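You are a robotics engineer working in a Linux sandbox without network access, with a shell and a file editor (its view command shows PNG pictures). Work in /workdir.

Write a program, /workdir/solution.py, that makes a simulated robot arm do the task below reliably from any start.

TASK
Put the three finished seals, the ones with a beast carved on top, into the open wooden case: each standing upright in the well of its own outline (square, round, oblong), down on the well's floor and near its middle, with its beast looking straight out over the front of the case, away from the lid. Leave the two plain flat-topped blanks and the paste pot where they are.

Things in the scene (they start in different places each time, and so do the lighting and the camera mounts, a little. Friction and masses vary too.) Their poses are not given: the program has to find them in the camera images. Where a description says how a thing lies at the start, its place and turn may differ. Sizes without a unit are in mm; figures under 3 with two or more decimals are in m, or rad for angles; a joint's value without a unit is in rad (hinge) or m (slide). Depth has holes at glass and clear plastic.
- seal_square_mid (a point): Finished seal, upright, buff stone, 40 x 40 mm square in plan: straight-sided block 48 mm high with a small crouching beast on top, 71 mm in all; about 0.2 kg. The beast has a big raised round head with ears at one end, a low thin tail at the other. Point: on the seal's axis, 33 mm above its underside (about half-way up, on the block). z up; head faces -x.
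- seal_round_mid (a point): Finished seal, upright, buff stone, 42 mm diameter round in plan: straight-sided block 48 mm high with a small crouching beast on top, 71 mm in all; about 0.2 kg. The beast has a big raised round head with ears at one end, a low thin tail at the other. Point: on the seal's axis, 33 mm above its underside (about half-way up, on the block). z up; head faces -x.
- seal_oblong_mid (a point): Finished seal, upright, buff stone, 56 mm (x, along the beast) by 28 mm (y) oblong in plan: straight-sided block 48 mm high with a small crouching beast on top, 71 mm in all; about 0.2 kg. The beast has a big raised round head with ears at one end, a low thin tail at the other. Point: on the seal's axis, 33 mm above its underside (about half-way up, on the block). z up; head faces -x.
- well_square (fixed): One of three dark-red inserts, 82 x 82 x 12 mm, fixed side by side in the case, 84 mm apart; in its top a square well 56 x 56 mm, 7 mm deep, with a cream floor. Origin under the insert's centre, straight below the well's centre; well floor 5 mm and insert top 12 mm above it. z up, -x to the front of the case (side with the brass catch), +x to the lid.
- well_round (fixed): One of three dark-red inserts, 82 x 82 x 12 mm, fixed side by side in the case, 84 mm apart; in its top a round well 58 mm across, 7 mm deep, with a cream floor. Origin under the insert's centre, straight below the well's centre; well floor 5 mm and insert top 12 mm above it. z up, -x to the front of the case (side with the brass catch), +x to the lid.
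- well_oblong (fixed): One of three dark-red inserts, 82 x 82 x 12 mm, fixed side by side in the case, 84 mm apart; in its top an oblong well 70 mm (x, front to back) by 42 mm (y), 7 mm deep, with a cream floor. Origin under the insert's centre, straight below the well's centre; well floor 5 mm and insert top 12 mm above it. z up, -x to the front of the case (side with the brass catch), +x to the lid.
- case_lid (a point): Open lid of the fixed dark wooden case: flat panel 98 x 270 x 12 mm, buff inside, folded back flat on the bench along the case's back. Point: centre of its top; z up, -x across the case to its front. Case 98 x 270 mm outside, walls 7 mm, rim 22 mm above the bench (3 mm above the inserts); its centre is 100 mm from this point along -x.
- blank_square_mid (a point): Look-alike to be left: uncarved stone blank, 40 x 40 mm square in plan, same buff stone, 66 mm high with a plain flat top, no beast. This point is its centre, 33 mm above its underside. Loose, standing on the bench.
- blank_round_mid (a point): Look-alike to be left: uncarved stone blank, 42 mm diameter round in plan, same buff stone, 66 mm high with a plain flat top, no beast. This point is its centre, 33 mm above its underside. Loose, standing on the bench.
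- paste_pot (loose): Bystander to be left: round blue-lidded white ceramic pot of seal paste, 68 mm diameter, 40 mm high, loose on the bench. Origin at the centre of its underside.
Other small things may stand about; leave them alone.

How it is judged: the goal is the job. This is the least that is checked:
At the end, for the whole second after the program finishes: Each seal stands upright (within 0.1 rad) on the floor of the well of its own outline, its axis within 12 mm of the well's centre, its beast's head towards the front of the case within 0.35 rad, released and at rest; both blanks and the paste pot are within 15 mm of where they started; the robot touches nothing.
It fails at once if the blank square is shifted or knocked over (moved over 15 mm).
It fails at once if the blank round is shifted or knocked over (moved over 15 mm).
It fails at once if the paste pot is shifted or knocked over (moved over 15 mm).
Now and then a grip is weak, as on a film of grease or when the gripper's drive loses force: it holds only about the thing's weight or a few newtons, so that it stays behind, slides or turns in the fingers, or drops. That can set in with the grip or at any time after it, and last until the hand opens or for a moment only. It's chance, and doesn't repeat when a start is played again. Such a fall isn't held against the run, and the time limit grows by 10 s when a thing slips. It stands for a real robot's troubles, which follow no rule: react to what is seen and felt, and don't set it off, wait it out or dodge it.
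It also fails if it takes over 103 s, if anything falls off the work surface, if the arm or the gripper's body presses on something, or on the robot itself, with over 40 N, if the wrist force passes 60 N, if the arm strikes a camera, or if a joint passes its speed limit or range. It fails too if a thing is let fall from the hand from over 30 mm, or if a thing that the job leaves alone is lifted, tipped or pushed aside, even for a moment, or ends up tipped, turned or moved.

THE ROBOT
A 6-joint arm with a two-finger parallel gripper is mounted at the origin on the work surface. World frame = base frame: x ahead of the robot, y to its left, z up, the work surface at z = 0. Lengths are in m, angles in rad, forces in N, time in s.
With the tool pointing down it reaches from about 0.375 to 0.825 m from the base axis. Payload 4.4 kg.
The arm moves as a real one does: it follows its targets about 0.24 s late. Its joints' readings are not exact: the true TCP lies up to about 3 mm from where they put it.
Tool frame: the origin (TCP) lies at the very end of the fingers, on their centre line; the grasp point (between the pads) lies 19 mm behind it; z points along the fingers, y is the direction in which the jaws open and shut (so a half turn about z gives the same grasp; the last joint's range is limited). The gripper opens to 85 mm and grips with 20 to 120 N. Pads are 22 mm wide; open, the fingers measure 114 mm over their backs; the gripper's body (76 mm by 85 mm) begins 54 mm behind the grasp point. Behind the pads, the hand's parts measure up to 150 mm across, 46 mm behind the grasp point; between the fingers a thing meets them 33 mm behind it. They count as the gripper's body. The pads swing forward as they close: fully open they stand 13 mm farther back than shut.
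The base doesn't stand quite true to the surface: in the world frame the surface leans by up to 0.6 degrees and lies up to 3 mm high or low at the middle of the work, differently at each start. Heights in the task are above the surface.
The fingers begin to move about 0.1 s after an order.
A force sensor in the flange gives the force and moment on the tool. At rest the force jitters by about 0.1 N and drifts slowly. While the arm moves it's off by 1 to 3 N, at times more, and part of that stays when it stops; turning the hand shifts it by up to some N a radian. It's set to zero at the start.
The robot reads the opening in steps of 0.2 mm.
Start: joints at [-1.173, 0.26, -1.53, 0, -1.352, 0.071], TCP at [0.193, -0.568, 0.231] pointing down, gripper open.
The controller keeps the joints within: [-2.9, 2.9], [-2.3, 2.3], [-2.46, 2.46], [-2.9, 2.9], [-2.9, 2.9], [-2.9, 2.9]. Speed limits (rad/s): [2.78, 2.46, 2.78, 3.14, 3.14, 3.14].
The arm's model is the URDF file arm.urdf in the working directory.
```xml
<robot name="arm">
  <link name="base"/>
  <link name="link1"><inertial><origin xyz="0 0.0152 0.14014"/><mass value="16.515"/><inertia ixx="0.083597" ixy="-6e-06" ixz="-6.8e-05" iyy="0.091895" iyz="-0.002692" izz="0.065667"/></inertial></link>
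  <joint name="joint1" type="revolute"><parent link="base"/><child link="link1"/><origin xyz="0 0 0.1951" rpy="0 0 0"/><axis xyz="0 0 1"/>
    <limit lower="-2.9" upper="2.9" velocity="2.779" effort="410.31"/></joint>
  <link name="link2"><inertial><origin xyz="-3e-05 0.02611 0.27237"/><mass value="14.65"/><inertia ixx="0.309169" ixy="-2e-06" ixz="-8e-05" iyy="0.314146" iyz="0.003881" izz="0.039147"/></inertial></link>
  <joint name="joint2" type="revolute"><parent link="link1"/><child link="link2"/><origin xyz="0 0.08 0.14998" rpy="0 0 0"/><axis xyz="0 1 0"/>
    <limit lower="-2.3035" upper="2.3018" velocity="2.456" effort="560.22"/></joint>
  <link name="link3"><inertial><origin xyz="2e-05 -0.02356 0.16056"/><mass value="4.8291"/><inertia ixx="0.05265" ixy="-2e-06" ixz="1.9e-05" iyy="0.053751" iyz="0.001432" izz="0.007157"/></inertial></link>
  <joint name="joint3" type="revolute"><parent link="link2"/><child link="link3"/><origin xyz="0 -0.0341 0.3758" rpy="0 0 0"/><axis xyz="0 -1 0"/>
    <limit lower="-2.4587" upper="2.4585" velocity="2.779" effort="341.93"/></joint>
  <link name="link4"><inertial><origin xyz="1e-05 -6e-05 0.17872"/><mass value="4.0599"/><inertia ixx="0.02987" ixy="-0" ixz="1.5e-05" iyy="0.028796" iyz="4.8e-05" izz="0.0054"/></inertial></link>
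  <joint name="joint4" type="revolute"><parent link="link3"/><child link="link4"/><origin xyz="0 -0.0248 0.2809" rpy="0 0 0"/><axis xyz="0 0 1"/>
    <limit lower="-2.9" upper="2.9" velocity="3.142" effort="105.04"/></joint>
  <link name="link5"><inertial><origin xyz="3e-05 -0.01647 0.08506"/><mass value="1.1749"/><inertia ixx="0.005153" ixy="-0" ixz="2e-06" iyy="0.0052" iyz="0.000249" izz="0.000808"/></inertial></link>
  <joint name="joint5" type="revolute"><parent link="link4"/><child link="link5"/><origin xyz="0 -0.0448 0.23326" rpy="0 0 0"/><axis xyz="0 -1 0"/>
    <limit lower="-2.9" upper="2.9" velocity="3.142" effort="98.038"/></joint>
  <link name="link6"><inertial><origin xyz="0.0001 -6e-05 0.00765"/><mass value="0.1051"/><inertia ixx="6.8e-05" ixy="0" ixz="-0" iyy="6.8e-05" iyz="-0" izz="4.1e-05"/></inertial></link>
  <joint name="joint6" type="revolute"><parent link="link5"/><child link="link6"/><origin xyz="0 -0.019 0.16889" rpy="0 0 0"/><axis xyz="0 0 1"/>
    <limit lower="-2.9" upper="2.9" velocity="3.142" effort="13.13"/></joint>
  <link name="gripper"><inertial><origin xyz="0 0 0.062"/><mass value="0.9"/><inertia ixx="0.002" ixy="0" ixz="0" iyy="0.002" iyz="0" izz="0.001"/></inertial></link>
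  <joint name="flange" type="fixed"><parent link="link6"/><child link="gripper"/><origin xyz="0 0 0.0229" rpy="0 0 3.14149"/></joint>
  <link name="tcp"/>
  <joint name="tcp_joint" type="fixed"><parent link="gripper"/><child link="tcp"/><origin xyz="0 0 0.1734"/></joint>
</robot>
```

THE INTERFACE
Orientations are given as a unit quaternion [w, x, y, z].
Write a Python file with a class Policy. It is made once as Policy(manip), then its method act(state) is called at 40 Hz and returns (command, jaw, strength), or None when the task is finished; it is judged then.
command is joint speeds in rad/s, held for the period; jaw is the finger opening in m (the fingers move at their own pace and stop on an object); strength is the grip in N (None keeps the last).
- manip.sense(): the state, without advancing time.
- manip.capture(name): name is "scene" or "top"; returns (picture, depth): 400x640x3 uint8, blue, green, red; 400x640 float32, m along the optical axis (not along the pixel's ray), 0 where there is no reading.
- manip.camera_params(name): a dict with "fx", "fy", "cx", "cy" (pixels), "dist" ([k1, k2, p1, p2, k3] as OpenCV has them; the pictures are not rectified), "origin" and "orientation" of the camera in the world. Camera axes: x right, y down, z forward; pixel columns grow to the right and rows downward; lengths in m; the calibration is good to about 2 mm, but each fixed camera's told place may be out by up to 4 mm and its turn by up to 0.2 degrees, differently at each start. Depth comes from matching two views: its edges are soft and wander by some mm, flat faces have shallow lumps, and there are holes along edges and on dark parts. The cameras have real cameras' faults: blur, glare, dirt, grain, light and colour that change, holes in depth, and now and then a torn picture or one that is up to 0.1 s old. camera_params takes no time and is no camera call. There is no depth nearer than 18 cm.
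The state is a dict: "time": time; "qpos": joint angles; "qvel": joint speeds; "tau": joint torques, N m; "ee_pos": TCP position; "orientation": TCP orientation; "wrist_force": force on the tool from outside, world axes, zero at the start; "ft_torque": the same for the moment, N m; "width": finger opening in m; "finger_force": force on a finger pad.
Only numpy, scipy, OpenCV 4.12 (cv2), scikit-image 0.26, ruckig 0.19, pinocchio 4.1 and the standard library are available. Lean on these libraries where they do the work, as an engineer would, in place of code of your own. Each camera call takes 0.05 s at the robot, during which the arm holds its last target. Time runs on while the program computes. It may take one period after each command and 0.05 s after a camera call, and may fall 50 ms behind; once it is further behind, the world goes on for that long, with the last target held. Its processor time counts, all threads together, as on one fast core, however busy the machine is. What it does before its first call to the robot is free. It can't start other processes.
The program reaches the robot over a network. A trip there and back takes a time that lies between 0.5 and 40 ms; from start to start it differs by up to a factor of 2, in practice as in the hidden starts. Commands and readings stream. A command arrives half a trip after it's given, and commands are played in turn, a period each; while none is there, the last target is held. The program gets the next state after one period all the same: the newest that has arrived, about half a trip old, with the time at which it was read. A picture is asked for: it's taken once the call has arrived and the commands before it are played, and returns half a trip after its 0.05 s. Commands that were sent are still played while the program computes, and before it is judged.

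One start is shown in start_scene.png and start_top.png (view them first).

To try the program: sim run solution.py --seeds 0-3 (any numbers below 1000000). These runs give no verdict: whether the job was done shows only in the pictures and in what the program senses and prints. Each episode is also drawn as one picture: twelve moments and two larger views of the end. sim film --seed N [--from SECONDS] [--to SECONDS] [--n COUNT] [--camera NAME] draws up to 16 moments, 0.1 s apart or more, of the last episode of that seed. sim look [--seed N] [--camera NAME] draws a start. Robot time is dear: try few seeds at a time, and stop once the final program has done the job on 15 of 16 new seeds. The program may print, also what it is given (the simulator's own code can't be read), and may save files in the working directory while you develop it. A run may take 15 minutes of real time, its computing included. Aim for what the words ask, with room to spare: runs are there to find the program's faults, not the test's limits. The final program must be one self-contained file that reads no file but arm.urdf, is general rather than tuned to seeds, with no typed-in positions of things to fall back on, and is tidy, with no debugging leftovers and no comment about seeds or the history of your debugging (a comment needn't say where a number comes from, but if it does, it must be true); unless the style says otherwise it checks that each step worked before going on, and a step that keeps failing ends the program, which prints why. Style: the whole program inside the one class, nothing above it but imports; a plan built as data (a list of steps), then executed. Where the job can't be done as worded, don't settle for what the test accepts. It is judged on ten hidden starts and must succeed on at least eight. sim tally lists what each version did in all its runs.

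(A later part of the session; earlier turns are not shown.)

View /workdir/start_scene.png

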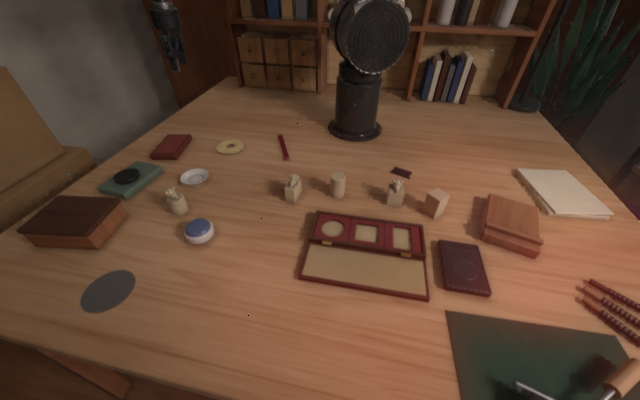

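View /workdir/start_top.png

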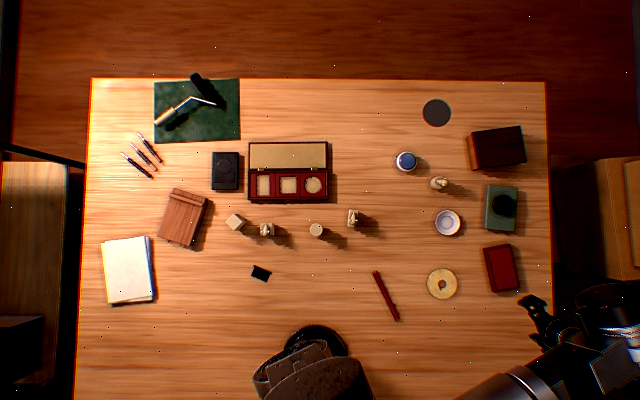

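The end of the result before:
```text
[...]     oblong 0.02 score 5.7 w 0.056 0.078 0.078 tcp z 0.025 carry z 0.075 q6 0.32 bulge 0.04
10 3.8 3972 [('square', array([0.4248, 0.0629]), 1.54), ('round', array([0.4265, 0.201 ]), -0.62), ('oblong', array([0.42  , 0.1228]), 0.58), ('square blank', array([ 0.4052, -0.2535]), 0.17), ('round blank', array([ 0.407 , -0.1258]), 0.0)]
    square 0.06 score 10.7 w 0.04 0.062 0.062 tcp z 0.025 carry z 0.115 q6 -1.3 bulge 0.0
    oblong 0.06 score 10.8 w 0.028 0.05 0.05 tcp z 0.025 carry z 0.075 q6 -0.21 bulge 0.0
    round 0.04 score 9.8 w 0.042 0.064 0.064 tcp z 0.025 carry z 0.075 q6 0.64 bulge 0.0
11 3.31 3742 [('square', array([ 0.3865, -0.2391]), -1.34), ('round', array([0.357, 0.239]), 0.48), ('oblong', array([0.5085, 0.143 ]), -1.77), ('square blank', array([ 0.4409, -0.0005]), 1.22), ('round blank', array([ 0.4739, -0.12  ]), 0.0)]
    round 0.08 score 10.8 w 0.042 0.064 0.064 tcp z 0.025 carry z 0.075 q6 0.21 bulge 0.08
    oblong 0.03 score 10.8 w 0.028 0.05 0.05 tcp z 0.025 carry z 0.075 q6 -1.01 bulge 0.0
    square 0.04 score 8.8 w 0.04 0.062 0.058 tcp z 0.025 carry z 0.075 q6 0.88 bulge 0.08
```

```bash
cd /workdir; mkdir -p logs; cat > dev/wrap_body.py <<'E'

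import pickle as _pk, os as _os
_Base = Policy
class Policy(_Base):
    def __init__(s, m):
        super().__init__(m); s.log=[]; s.views=[]; s.tag=''; s.id='%.5f'%m.camera_params('top')['origin'][0]; print('id',s.id)
    def act(s, st):
        s.log.append((st['time'],s.tag,st['ee_pos'],st['wrist_force'],st['ft_torque'],st['width'],st['finger_force'],s.jaw))
        r=super().act(st)
        if r is None: s.dump()
        return r
    def dump(s): _pk.dump((s.log,s.views),open('/workdir/logs/%s.pkl'%s.id,'wb'))
    def _execute(s, steps):
        for st in steps:
            s.tag=st[0]; n=len(s.log); t=s.state['time']
            try: yield from _Base._execute(s,[st])
            finally:
                L=s.log[n-1:]; f=np.array([l[3] for l in L]); ff=[l[6] for l in L]
                if st[0]=='grip': print('      grip w=%.1f dFz=%.0f ff=%.0f'%(1e3*s.state['width'],(f[:,2]-f[0,2]).max(),ff[-1]),end=';')
                if st[0]=='carry': print(' carry ffmin=%.0f dFz=%.1f'%(min(ff),f[-1,2]-f[0,2]),end=';')
                if st[0]=='set_down' and s.held: print(' touch dz=%.1f Fpk=%.0f'%(1e3*((s._hand(s.state['qpos'])*s.held.grasp).translation[2]-st[1].translation[2]),(f[:,2]-f[0,2]).max()))
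    def _see_held(s,hand,exp):
        try: r=super()._see_held(hand,exp)
        finally:
            c=s.cams[1]; s.views.append(dict(t=s.state['time'],held=(s.held.kind,s.held.width,hand.homogeneous,exp.homogeneous),cams=[(c.origin,c.R,c.colour.astype(np.uint8),c.depth.astype(np.float32))]))
        print(' seen',(1e3*(r-exp.translation)).round(1),'bias',(1e3*s.bias[:2]).round(1),end=';'); return r
    def _survey(s,moved):
        try: super()._survey(moved)
        finally: s.views.append(dict(t=s.state['time'],case=s.case,order=s.order,moved=moved,stones={k:v.homogeneous for k,v in s.stones.items()},cams=[(c.origin,c.R,c.colour.astype(np.uint8),c.depth.astype(np.float32)) for c in s.cams]))
        if moved:
            e=s._seat(moved).actInv(s.stones[moved]); print('      err',(1e3*e.translation).round(1),'yaw %.2f tilt %.2f'%(s._yaw(e),s._tilt(e)))
E
cat > dev/run.sh <<'E'
cat solution.py dev/wrap_body.py $2 > dev/w.py; sim run dev/w.py --seeds $1
E
time sh dev/run.sh 0-1
```

```text
seed 0: stopped at 76.56 s: the force at the wrist passed 60 N (76.56 s, 4.62 s of it while the program computed)
  peaks (forces smoothed over 0.04 s; joint_speed as a share of its limit): {'wrist_N': 61.58, 'joint_speed': 0.63}
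  printed:
    id 0.41774
          grip w=41.2 dFz=27 ff=24;  8.7 s  round seal: the hand ran into something
          err [ 86.7 373.9 -12. ] yaw -0.74 tilt 0.00
     13.2 s  the round seal is 384 mm from the middle of its well
          grip w=41.2 dFz=28 ff=24; carry ffmin=29 dFz=-1.1; seen [-0.2 -0.5 -8.3] bias [0. 0.]; touch dz=0.3 Fpk=32
          err [5.  2.2 2.3] yaw 0.03 tilt 0.00
     31.4 s  the round seal is 5 mm from the middle of its well
          grip w=41.2 dFz=24 ff=24; 39.3 s  round seal: the hand ran into something
          err [4.5 4.3 2.3] yaw 0.06 tilt 0.00
     43.8 s  the round seal is 6 mm from the middle of its well
          grip w=41.2 dFz=24 ff=24; 51.4 s  round seal: the hand ran into something
          err [-12.  450.2 -12. ] yaw 0.69 tilt 0.00
     56.0 s  the round seal is 450 mm from the middle of its well
          grip w=39.6 dFz=27 ff=26; 63.3 s  square seal: the hand ran into something
          err [-175.9   34.2  -12. ] yaw -2.00 tilt 0.00
     67.5 s  the square seal is 179 mm from the middle of its well
          grip w=41.2 dFz=27 ff=25; 75.2 s  round seal: the hand ran into something
seed 1: ran (81.28 s, 4.14 s of it while the program computed)
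  peaks (forces smoothed over 0.04 s; joint_speed as a share of its limit): {'wrist_N': 44.09, 'joint_speed': 0.63}
  printed:
    id 0.41252
          grip w=39.8 dFz=26 ff=25;  8.7 s  square seal: the hand ran into something
          err [-221.2  257.6  -12. ] yaw -0.73 tilt 0.00
     13.4 s  the square seal is 340 mm from the middle of its well
          grip w=39.6 dFz=22 ff=25; carry ffmin=26 dFz=-0.8; seen [ 4.2  4.7 -0.3] bias [0. 0.]; touch dz=1.0 Fpk=37
          err [0.4 0.4 1.4] yaw 0.01 tilt 0.00
     31.4 s  the square seal is seated
          grip w=41.2 dFz=21 ff=25; 38.6 s  round seal: the hand ran into something
          err [-215.9 -328.   -12. ] yaw 1.15 tilt 0.00
     42.8 s  the round seal is 393 mm from the middle of its well
          grip w=41.2 dFz=20 ff=24; carry ffmin=26 dFz=-0.9; seen [-2.7  1.1  1. ] bias [0.9 3.9]; touch dz=0.1 Fpk=34
          err [2.1 0.7 1.3] yaw -0.01 tilt 0.00
     61.8 s  the round seal is seated
          grip w=55.7 dFz=29 ff=23; carry ffmin=29 dFz=-0.3; seen [ 1.5  1.4 -0.8] bias [-0.5  4.9]; touch dz=1.5 Fpk=38
          err [ 0.2 -0.4  1.3] yaw 0.01 tilt 0.00
     78.5 s  the oblong seal is seated
     78.5 s  all three seals are seated
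seed 0 drawn, picture: /workdir/pics/film_15_0.png
seed 1 drawn, picture: /workdir/pics/film_15_1.png
2 run

real	3m15.473s
user	0m0.030s
sys	0m0.037s
```

```bash
cd /workdir; cat > dev/tr.py <<'E'
import pickle,sys,numpy as np
np.set_printoptions(precision=1,suppress=True,linewidth=200)
log,v=pickle.load(open('logs/%s.pkl'%sys.argv[1],'rb'))
if len(sys.argv)==2:
    last=None
    for l in log:
        if l[1]!=last: print('%.1f %s'%(l[0],l[1]),end=' | '); last=l[1]
else:
  for l in [l for l in log if float(sys.argv[2])<=l[0]<=float(sys.argv[3])][::int(sys.argv[4])]: print('%.2f'%l[0],l[1],l[2]*1e3,l[3],l[4].round(2).tolist(),'%.1f %.1f'%(l[5]*1e3,l[6]))
E
python3 dev/tr.py 0.41252; echo; python3 dev/tr.py 0.41252 17 19.5 2;  python3 dev/tr.py 0.41252 23 27.5 2
```

View /workdir/pics/film_15_1.png

```text
0.5  | 2.6 jaw | 2.6 swing | 4.4 descend | 7.6 grip | 8.0 lift | 8.7 resume | 9.0 put_aside | 10.1 release | 10.5 rise | 11.7 swing | 15.0 jaw | 15.0 swing | 16.8 descend | 20.0 grip | 20.4 lift | 21.4 carry | 23.7 sight | 24.9 set_down | 28.6 release | 29.0 rise | 30.1 swing | 32.9 jaw | 32.9 swing | 34.2 descend | 37.5 grip | 37.9 lift | 38.7 resume | 38.9 put_aside | 40.0 release | 40.4 rise | 41.6 swing | 44.2 jaw | 44.3 swing | 45.6 descend | 48.6 grip | 49.1 lift | 50.5 carry | 52.9 sight | 55.0 set_down | 58.8 release | 59.2 rise | 60.3 swing | 63.3 jaw | 63.3 swing | 64.8 descend | 68.0 grip | 68.5 lift | 69.5 carry | 71.0 sight | 72.1 set_down | 75.6 release | 76.0 rise | 77.1 swing | 
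17.02 descend [412.7 167.5 134.1] [1.9 1.9 0.2] [0.03, -0.01, 0.04] 62.0 0.0
17.07 descend [411.4 168.6 133.1] [ 1.7  2.2 -0.2] [0.02, -0.01, 0.05] 62.0 0.0
17.12 descend [410.3 169.1 132.1] [ 2.   2.1 -0.2] [0.01, -0.01, 0.04] 62.0 0.0
17.17 descend [409.4 169.5 131.4] [1.9 2.4 0.3] [-0.01, -0.02, 0.04] 62.0 0.0
17.22 descend [408.7 169.9 130.9] [ 1.8  2.4 -0.1] [0.01, -0.01, 0.04] 62.0 0.0
17.27 descend [408.3 170.3 130.8] [ 1.9  1.9 -0.1] [-0.0, -0.02, 0.05] 62.0 0.0
17.32 descend [408.  170.8 130.9] [ 2.1  1.9 -0.2] [0.01, -0.01, 0.04] 62.0 0.0
17.37 descend [407.9 171.3 131. ] [ 2.5  1.8 -0.6] [0.01, -0.02, 0.04] 62.0 0.0
17.42 descend [407.8 171.7 131.2] [ 2.   2.  -0.3] [-0.0, -0.02, 0.04] 62.0 0.0
17.47 descend [407.8 172.1 131.4] [ 2.2  2.  -0. ] [0.01, -0.01, 0.05] 62.0 0.0
17.52 descend [407.7 172.3 131.5] [ 2.3  1.8 -0.1] [0.01, -0.02, 0.04] 62.0 0.0
17.57 descend [407.6 172.5 131.4] [1.9 1.9 0.1] [0.01, -0.01, 0.05] 62.0 0.0
17.62 descend [407.5 172.6 131.3] [ 1.9  2.1 -0.2] [0.0, -0.02, 0.04] 62.0 0.0
17.67 descend [407.6 172.8 131.2] [ 1.8  2.  -0.1] [0.01, -0.02, 0.03] 62.0 0.0
17.72 descend [407.7 172.9 131. ] [ 2.   2.4 -0.3] [0.01, -0.02, 0.05] 62.0 0.0
17.77 descend [408.  173.1 130.6] [1.5 2.2 0.1] [0.01, -0.02, 0.04] 62.0 0.0
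17.82 descend [408.3 173.4 130.1] [1.7 2.3 0.1] [0.0, -0.02, 0.04] 62.0 0.0
17.87 descend [408.8 173.7 129.2] [2.4 2.2 0.8] [-0.0, -0.01, 0.05] 62.0 0.0
17.92 descend [409.1 173.9 127.4] [2.1 2.2 0.6] [-0.0, -0.03, 0.04] 62.0 0.0
17.97 descend [409.2 174.  124.7] [2.  2.3 0.3] [0.01, -0.01, 0.04] 62.0 0.0
18.02 descend [408.9 173.9 121. ] [1.6 2.2 0.6] [0.0, -0.02, 0.05] 62.0 0.0
18.07 descend [408.4 173.7 116.6] [2.2 2.6 0.8] [-0.01, -0.01, 0.03] 62.0 0.0
18.12 descend [407.8 173.4 111.8] [2.8 1.4 0.7] [-0.0, -0.01, 0.04] 62.0 0.0
18.17 descend [407.2 173.1 106.9] [1.4 1.9 0.4] [-0.0, -0.02, 0.03] 62.0 0.0
18.22 descend [406.7 172.8 102.2] [1.7 1.6 0.6] [-0.0, -0.02, 0.02] 62.0 0.0
18.27 descend [406.4 172.7  97.7] [2.1 2.1 0.1] [0.0, -0.02, 0.04] 62.0 0.0
18.32 descend [406.2 172.6  93.5] [ 1.9  1.9 -0.1] [0.0, -0.01, 0.04] 62.0 0.0
18.37 descend [406.3 172.7  89.7] [2.  2.  0.1] [0.0, -0.02, 0.04] 62.0 0.0
18.42 descend [406.4 172.8  86. ] [1.5 2.  0.1] [0.01, -0.02, 0.04] 62.0 0.0
18.47 descend [406.6 172.9  82.4] [1.8 1.8 0.6] [0.0, -0.02, 0.04] 62.0 0.0
18.52 descend [406.8 173.1  78.8] [1.8 2.4 0.7] [-0.0, -0.03, 0.04] 62.0 0.0
18.57 descend [407.  173.2  75.1] [1.4 1.5 0.4] [-0.0, -0.01, 0.04] 62.0 0.0
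18.62 descend [407.  173.2  71.2] [2.  2.3 0.2] [0.0, -0.02, 0.04] 62.0 0.0
18.67 descend [407.  173.3  67.3] [2.5 1.6 0.2] [0.0, -0.02, 0.06] 62.0 0.0
18.72 descend [407.  173.3  63.2] [ 2.   1.2 -0.1] [0.01, -0.02, 0.04] 62.0 0.0
18.77 descend [406.9 173.3  59.1] [1.7 2.7 0.3] [0.0, -0.02, 0.05] 62.0 0.0
18.82 descend [406.7 173.2  55. ] [1.6 1.7 0.1] [0.0, -0.02, 0.04] 62.0 0.0
18.87 descend [406.7 173.2  50.9] [1.8 1.9 0.8] [-0.0, -0.03, 0.03] 62.0 0.0
18.92 descend [406.5 173.2  46.8] [1.9 1.7 0.5] [-0.01, -0.02, 0.05] 62.0 0.0
18.97 descend [406.4 173.2  42.8] [ 1.9  1.9 -0.1] [-0.0, -0.02, 0.03] 62.0 0.0
19.02 descend [406.3 173.1  39.1] [ 1.5  1.9 -0.1] [-0.0, -0.02, 0.04] 62.0 0.0
19.07 descend [406.  173.   35.6] [ 1.5  1.5 -0.2] [0.01, -0.01, 0.04] 62.0 0.0
19.12 descend [405.9 172.9  32.6] [ 1.5  1.9 -0.3] [0.0, -0.02, 0.05] 62.0 0.0
19.17 descend [405.7 172.8  30.1] [1.3 1.5 0.3] [0.0, -0.02, 0.03] 62.0 0.0
19.22 descend [405.6 172.8  28.3] [2.  1.8 0. ] [-0.0, -0.02, 0.03] 62.0 0.0
19.27 descend [405.6 172.8  27.1] [ 2.1  1.7 -0.2] [0.0, -0.02, 0.05] 62.0 0.0
19.32 descend [405.8 172.9  26.4] [ 2.4  2.  -0.2] [-0.0, -0.03, 0.05] 62.0 0.0
19.37 descend [406.1 173.1  26.2] [ 2.4  1.8 -0.2] [0.01, -0.02, 0.05] 62.0 0.0
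19.42 descend [406.4 173.3  26.2] [ 2.3  1.9 -0.3] [0.01, -0.01, 0.04] 62.0 0.0
19.47 descend [406.6 173.4  26.2] [2.1 1.5 0. ] [0.0, -0.02, 0.04] 62.0 0.0
23.02 carry [591.   30.3  73.4] [ 3.3  5.9 -2.7] [0.03, -0.05, 0.1] 39.6 25.6
23.07 carry [594.1  19.8  73.3] [ 2.9  5.6 -2.7] [0.01, -0.04, 0.09] 39.6 25.6
23.12 carry [596.7   9.2  73.3] [ 2.3  5.1 -3.9] [0.02, -0.03, 0.09] 39.6 25.6
23.17 carry [598.9  -1.5  73.3] [ 3.4  5.  -3. ] [0.02, -0.03, 0.09] 39.6 25.6
23.22 carry [600.5 -12.4  73.3] [ 4.4  4.8 -2.8] [0.02, -0.03, 0.11] 39.6 25.6
23.27 carry [601.6 -23.3  73.3] [ 2.8  6.1 -3. ] [0.02, -0.03, 0.1] 39.6 25.6
23.32 carry [602.3 -34.2  73.3] [ 2.1  5.6 -2.3] [0.01, -0.03, 0.09] 39.6 25.6
23.37 carry [602.7 -45.1  73.4] [ 2.3  5.2 -2.6] [0.0, -0.03, 0.11] 39.6 25.6
23.42 carry [602.6 -55.7  73.4] [ 2.7  6.3 -2.4] [-0.01, -0.03, 0.11] 39.6 25.6
23.47 carry [602.3 -65.9  73.4] [ 2.9  5.5 -2.3] [-0.03, -0.02, 0.12] 39.6 25.6
23.52 carry [601.7 -75.2  73.4] [ 3.3  5.3 -3.3] [-0.04, -0.02, 0.11] 39.6 25.6
23.57 carry [601.  -83.4  73.4] [ 1.7  5.8 -2.7] [-0.05, -0.01, 0.11] 39.6 25.6
23.62 carry [600.3 -90.1  73.4] [ 2.5  5.1 -2.4] [-0.06, -0.0, 0.12] 39.6 25.6
23.67 sight [599.7 -95.3  73.4] [ 2.   5.3 -2.4] [-0.05, 0.0, 0.12] 39.6 25.6
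23.72 sight [599.2 -99.1  73.4] [ 2.   5.3 -2.6] [-0.04, -0.01, 0.1] 39.6 25.6
23.77 sight [ 598.7 -101.7   73.4] [ 2.5  6.  -2.8] [0.0, 0.0, 0.12] 39.6 25.6
23.82 sight [ 598.4 -103.7   73.5] [ 2.7  5.4 -2.2] [-0.03, 0.0, 0.12] 39.6 25.6
23.87 sight [ 598.3 -104.9   73.6] [ 2.4  6.2 -2.7] [0.0, 0.0, 0.12] 39.6 25.6
23.92 sight [ 598.2 -105.6   73.6] [ 2.4  6.1 -2.9] [0.01, -0.0, 0.12] 39.6 25.6
23.97 sight [ 598.1 -106.1   73.6] [ 2.9  7.  -2.6] [0.02, -0.01, 0.11] 39.6 25.6
24.02 sight [ 598.  -106.5   73.6] [ 2.4  6.9 -3. ] [0.03, -0.0, 0.11] 39.6 25.6
24.07 sight [ 598.  -106.8   73.6] [ 2.4  6.5 -3. ] [0.03, -0.0, 0.11] 39.6 25.6
24.12 sight [ 598.  -107.1   73.7] [ 2.5  6.4 -3. ] [0.02, -0.0, 0.12] 39.6 25.6
24.17 sight [ 597.9 -107.4   73.7] [ 2.1  6.7 -2.5] [0.02, -0.02, 0.11] 39.6 25.6
24.22 sight [ 597.9 -107.7   73.7] [ 2.2  6.9 -2.6] [0.03, -0.0, 0.12] 39.6 25.6
24.27 sight [ 597.8 -107.9   73.7] [ 2.1  6.5 -2.4] [0.02, -0.01, 0.12] 39.6 25.6
24.32 sight [ 597.8 -108.1   73.7] [ 2.2  6.2 -2.7] [0.03, -0.01, 0.11] 39.6 25.6
24.37 sight [ 597.8 -108.2   73.7] [ 2.4  6.8 -2.6] [0.03, -0.0, 0.12] 39.6 25.6
24.42 sight [ 597.8 -108.3   73.7] [ 2.2  6.8 -2.6] [0.02, 0.0, 0.12] 39.6 25.6
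24.47 sight [ 597.8 -108.3   73.7] [ 2.   6.7 -2.6] [0.03, -0.01, 0.12] 39.6 25.6
24.88 set_down [ 597.7 -108.5   73.7] [ 2.2  6.8 -2.7] [0.03, -0.02, 0.12] 39.6 25.6
24.93 set_down [ 597.8 -108.5   73.7] [ 2.1  6.9 -2.8] [0.03, -0.02, 0.13] 39.6 25.6
24.98 set_down [ 597.7 -108.5   73.7] [ 2.2  6.8 -2.8] [0.03, 0.01, 0.13] 39.6 25.6
25.02 set_down [ 597.7 -108.5   73.7] [ 2.4  6.8 -2.5] [0.04, -0.0, 0.12] 39.6 25.6
25.07 set_down [ 597.7 -108.5   73.7] [ 2.4  6.8 -2.5] [0.02, -0.01, 0.12] 39.6 25.6
25.12 set_down [ 597.7 -108.5   73.7] [ 2.1  6.8 -2.8] [0.04, -0.02, 0.12] 39.6 25.6
25.18 set_down [ 597.7 -108.6   73.7] [ 2.6  6.9 -2.4] [0.03, -0.02, 0.12] 39.6 25.6
25.23 set_down [ 597.7 -108.6   73.7] [ 2.1  6.8 -2.6] [0.03, -0.01, 0.13] 39.6 25.6
25.27 set_down [ 597.7 -108.8   73.6] [ 2.4  6.8 -2.2] [0.03, -0.02, 0.12] 39.6 25.6
25.32 set_down [ 597.4 -108.9   73.2] [ 3.2  6.7 -1.8] [0.02, -0.06, 0.11] 39.6 25.6
25.38 set_down [ 596.6 -109.1   72.1] [ 1.5  6.9 -2.6] [0.04, 0.06, 0.12] 39.6 25.6
25.43 set_down [ 596.3 -109.4   70.2] [ 2.2  6.4 -1.7] [0.03, -0.03, 0.11] 39.6 25.6
25.48 set_down [ 596.  -109.7   67.7] [ 2.8  6.7 -2.3] [0.03, -0.03, 0.12] 39.6 25.6
25.52 set_down [ 595.2 -110.    64.9] [ 2.7  6.  -2.8] [0.02, -0.02, 0.11] 39.6 25.6
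25.57 set_down [ 594.4 -110.4   62. ] [ 2.4  6.6 -2. ] [0.01, -0.01, 0.12] 39.6 25.6
25.62 set_down [ 593.8 -110.8   59.2] [ 2.7  5.9 -2.8] [0.02, -0.01, 0.11] 39.6 25.6
25.68 set_down [ 593.3 -111.1   56.6] [ 2.9  6.4 -2.7] [0.01, -0.02, 0.12] 39.6 25.6
25.73 set_down [ 593.  -111.5   54.3] [ 3.   6.  -2.5] [0.02, -0.02, 0.11] 39.6 25.6
25.77 set_down [ 592.7 -111.9   52.2] [ 2.4  6.6 -2.3] [0.03, -0.02, 0.12] 39.6 25.6
25.82 set_down [ 592.5 -112.2   50.5] [ 2.4  6.6 -2.3] [0.02, -0.01, 0.12] 39.6 25.6
25.88 set_down [ 592.4 -112.5   49.2] [ 2.7  6.8 -2.6] [0.02, -0.02, 0.11] 39.6 25.6
25.93 set_down [ 592.3 -112.7   48.2] [ 2.7  6.7 -2.7] [0.03, -0.01, 0.12] 39.6 25.6
25.98 set_down [ 592.3 -112.8   47.6] [ 2.9  6.4 -3. ] [0.01, -0.01, 0.12] 39.6 25.6
26.02 set_down [ 592.4 -112.9   47.2] [ 2.8  6.  -2.7] [0.0, -0.01, 0.11] 39.6 25.6
26.07 set_down [ 592.5 -112.9   47.1] [ 3.   5.8 -2.4] [0.02, -0.02, 0.11] 39.6 25.6
26.12 set_down [ 592.6 -113.    47.1] [ 2.7  6.1 -2.7] [0.02, -0.02, 0.11] 39.6 25.6
26.18 set_down [ 592.7 -113.    47. ] [ 2.5  6.1 -2.7] [0.03, -0.01, 0.11] 39.6 25.6
26.23 set_down [ 592.8 -113.    47. ] [ 2.5  6.2 -2.6] [0.03, -0.01, 0.11] 39.6 25.6
26.27 set_down [ 592.8 -113.    47. ] [ 2.8  6.1 -2.5] [0.02, -0.02, 0.11] 39.6 25.6
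26.32 set_down [ 592.8 -113.    47. ] [ 2.8  6.2 -2.6] [0.02, -0.01, 0.11] 39.6 25.6
26.38 set_down [ 592.8 -113.    46.9] [ 2.6  6.1 -2.8] [0.03, -0.01, 0.11] 39.6 25.6
26.43 set_down [ 592.8 -113.    46.9] [ 2.5  6.  -2.7] [0.02, -0.01, 0.1] 39.6 25.6
26.48 set_down [ 592.8 -113.    46.9] [ 2.6  6.3 -2.6] [0.03, -0.0, 0.11] 39.6 25.6
26.52 set_down [ 592.8 -113.    46.9] [ 2.4  6.2 -2.8] [0.03, -0.01, 0.12] 39.6 25.6
26.57 set_down [ 592.8 -113.1   46.9] [ 2.5  5.9 -2.7] [0.02, -0.0, 0.12] 39.6 25.6
26.62 set_down [ 592.8 -113.1   46.9] [ 2.5  6.1 -2.7] [0.02, -0.01, 0.12] 39.6 25.6
26.68 set_down [ 592.8 -113.1   46.9] [ 2.6  6.  -2.5] [0.02, -0.01, 0.11] 39.6 25.6
26.73 set_down [ 592.8 -113.1   46.9] [ 2.6  6.  -2.8] [0.01, -0.0, 0.11] 39.6 25.6
26.77 set_down [ 592.8 -113.1   46.8] [ 2.4  6.  -2.8] [0.01, -0.0, 0.11] 39.6 25.6
26.82 set_down [ 592.8 -113.1   46.8] [ 2.6  5.9 -2.8] [0.02, -0.01, 0.11] 39.6 25.6
26.88 set_down [ 592.8 -113.1   46.8] [ 2.5  6.1 -2.4] [0.03, -0.01, 0.1] 39.6 25.6
26.93 set_down [ 592.7 -113.1   46.7] [ 2.5  6.  -2.3] [0.02, -0.0, 0.11] 39.6 25.6
26.98 set_down [ 592.6 -113.1   46.5] [ 2.3  6.1 -2.9] [0.03, -0.01, 0.1] 39.6 25.6
27.02 set_down [ 592.5 -113.1   46.2] [ 2.6  6.3 -3. ] [0.03, -0.01, 0.11] 39.6 25.6
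27.07 set_down [ 592.5 -113.1   46. ] [ 2.6  6.3 -2.8] [0.03, -0.01, 0.11] 39.6 25.6
27.12 set_down [ 592.5 -113.    45.8] [ 2.5  5.7 -2.7] [0.03, -0.01, 0.11] 39.6 25.6
27.18 set_down [ 592.6 -113.1   45.7] [ 2.6  5.9 -2.6] [0.02, -0.01, 0.11] 39.6 25.6
27.23 set_down [ 592.7 -113.1   45.6] [ 2.6  5.8 -2.9] [0.02, -0.01, 0.12] 39.6 25.6
27.27 set_down [ 592.8 -113.1   45.4] [ 2.8  6.2 -3. ] [0.02, 0.0, 0.11] 39.6 25.6
27.32 set_down [ 593.  -113.1   45.2] [ 2.5  6.1 -2.9] [0.02, -0.02, 0.11] 39.6 25.6
27.38 set_down [ 593.1 -113.1   44.9] [ 2.3  6.2 -2.9] [0.03, 0.0, 0.11] 39.6 25.6
27.43 set_down [ 593.  -113.1   44.5] [ 2.7  6.4 -2.5] [0.02, -0.03, 0.12] 39.6 25.6
27.48 set_down [ 592.6 -113.1   43.8] [ 2.4  6.  -2.8] [0.03, -0.0, 0.1] 39.6 25.6
```

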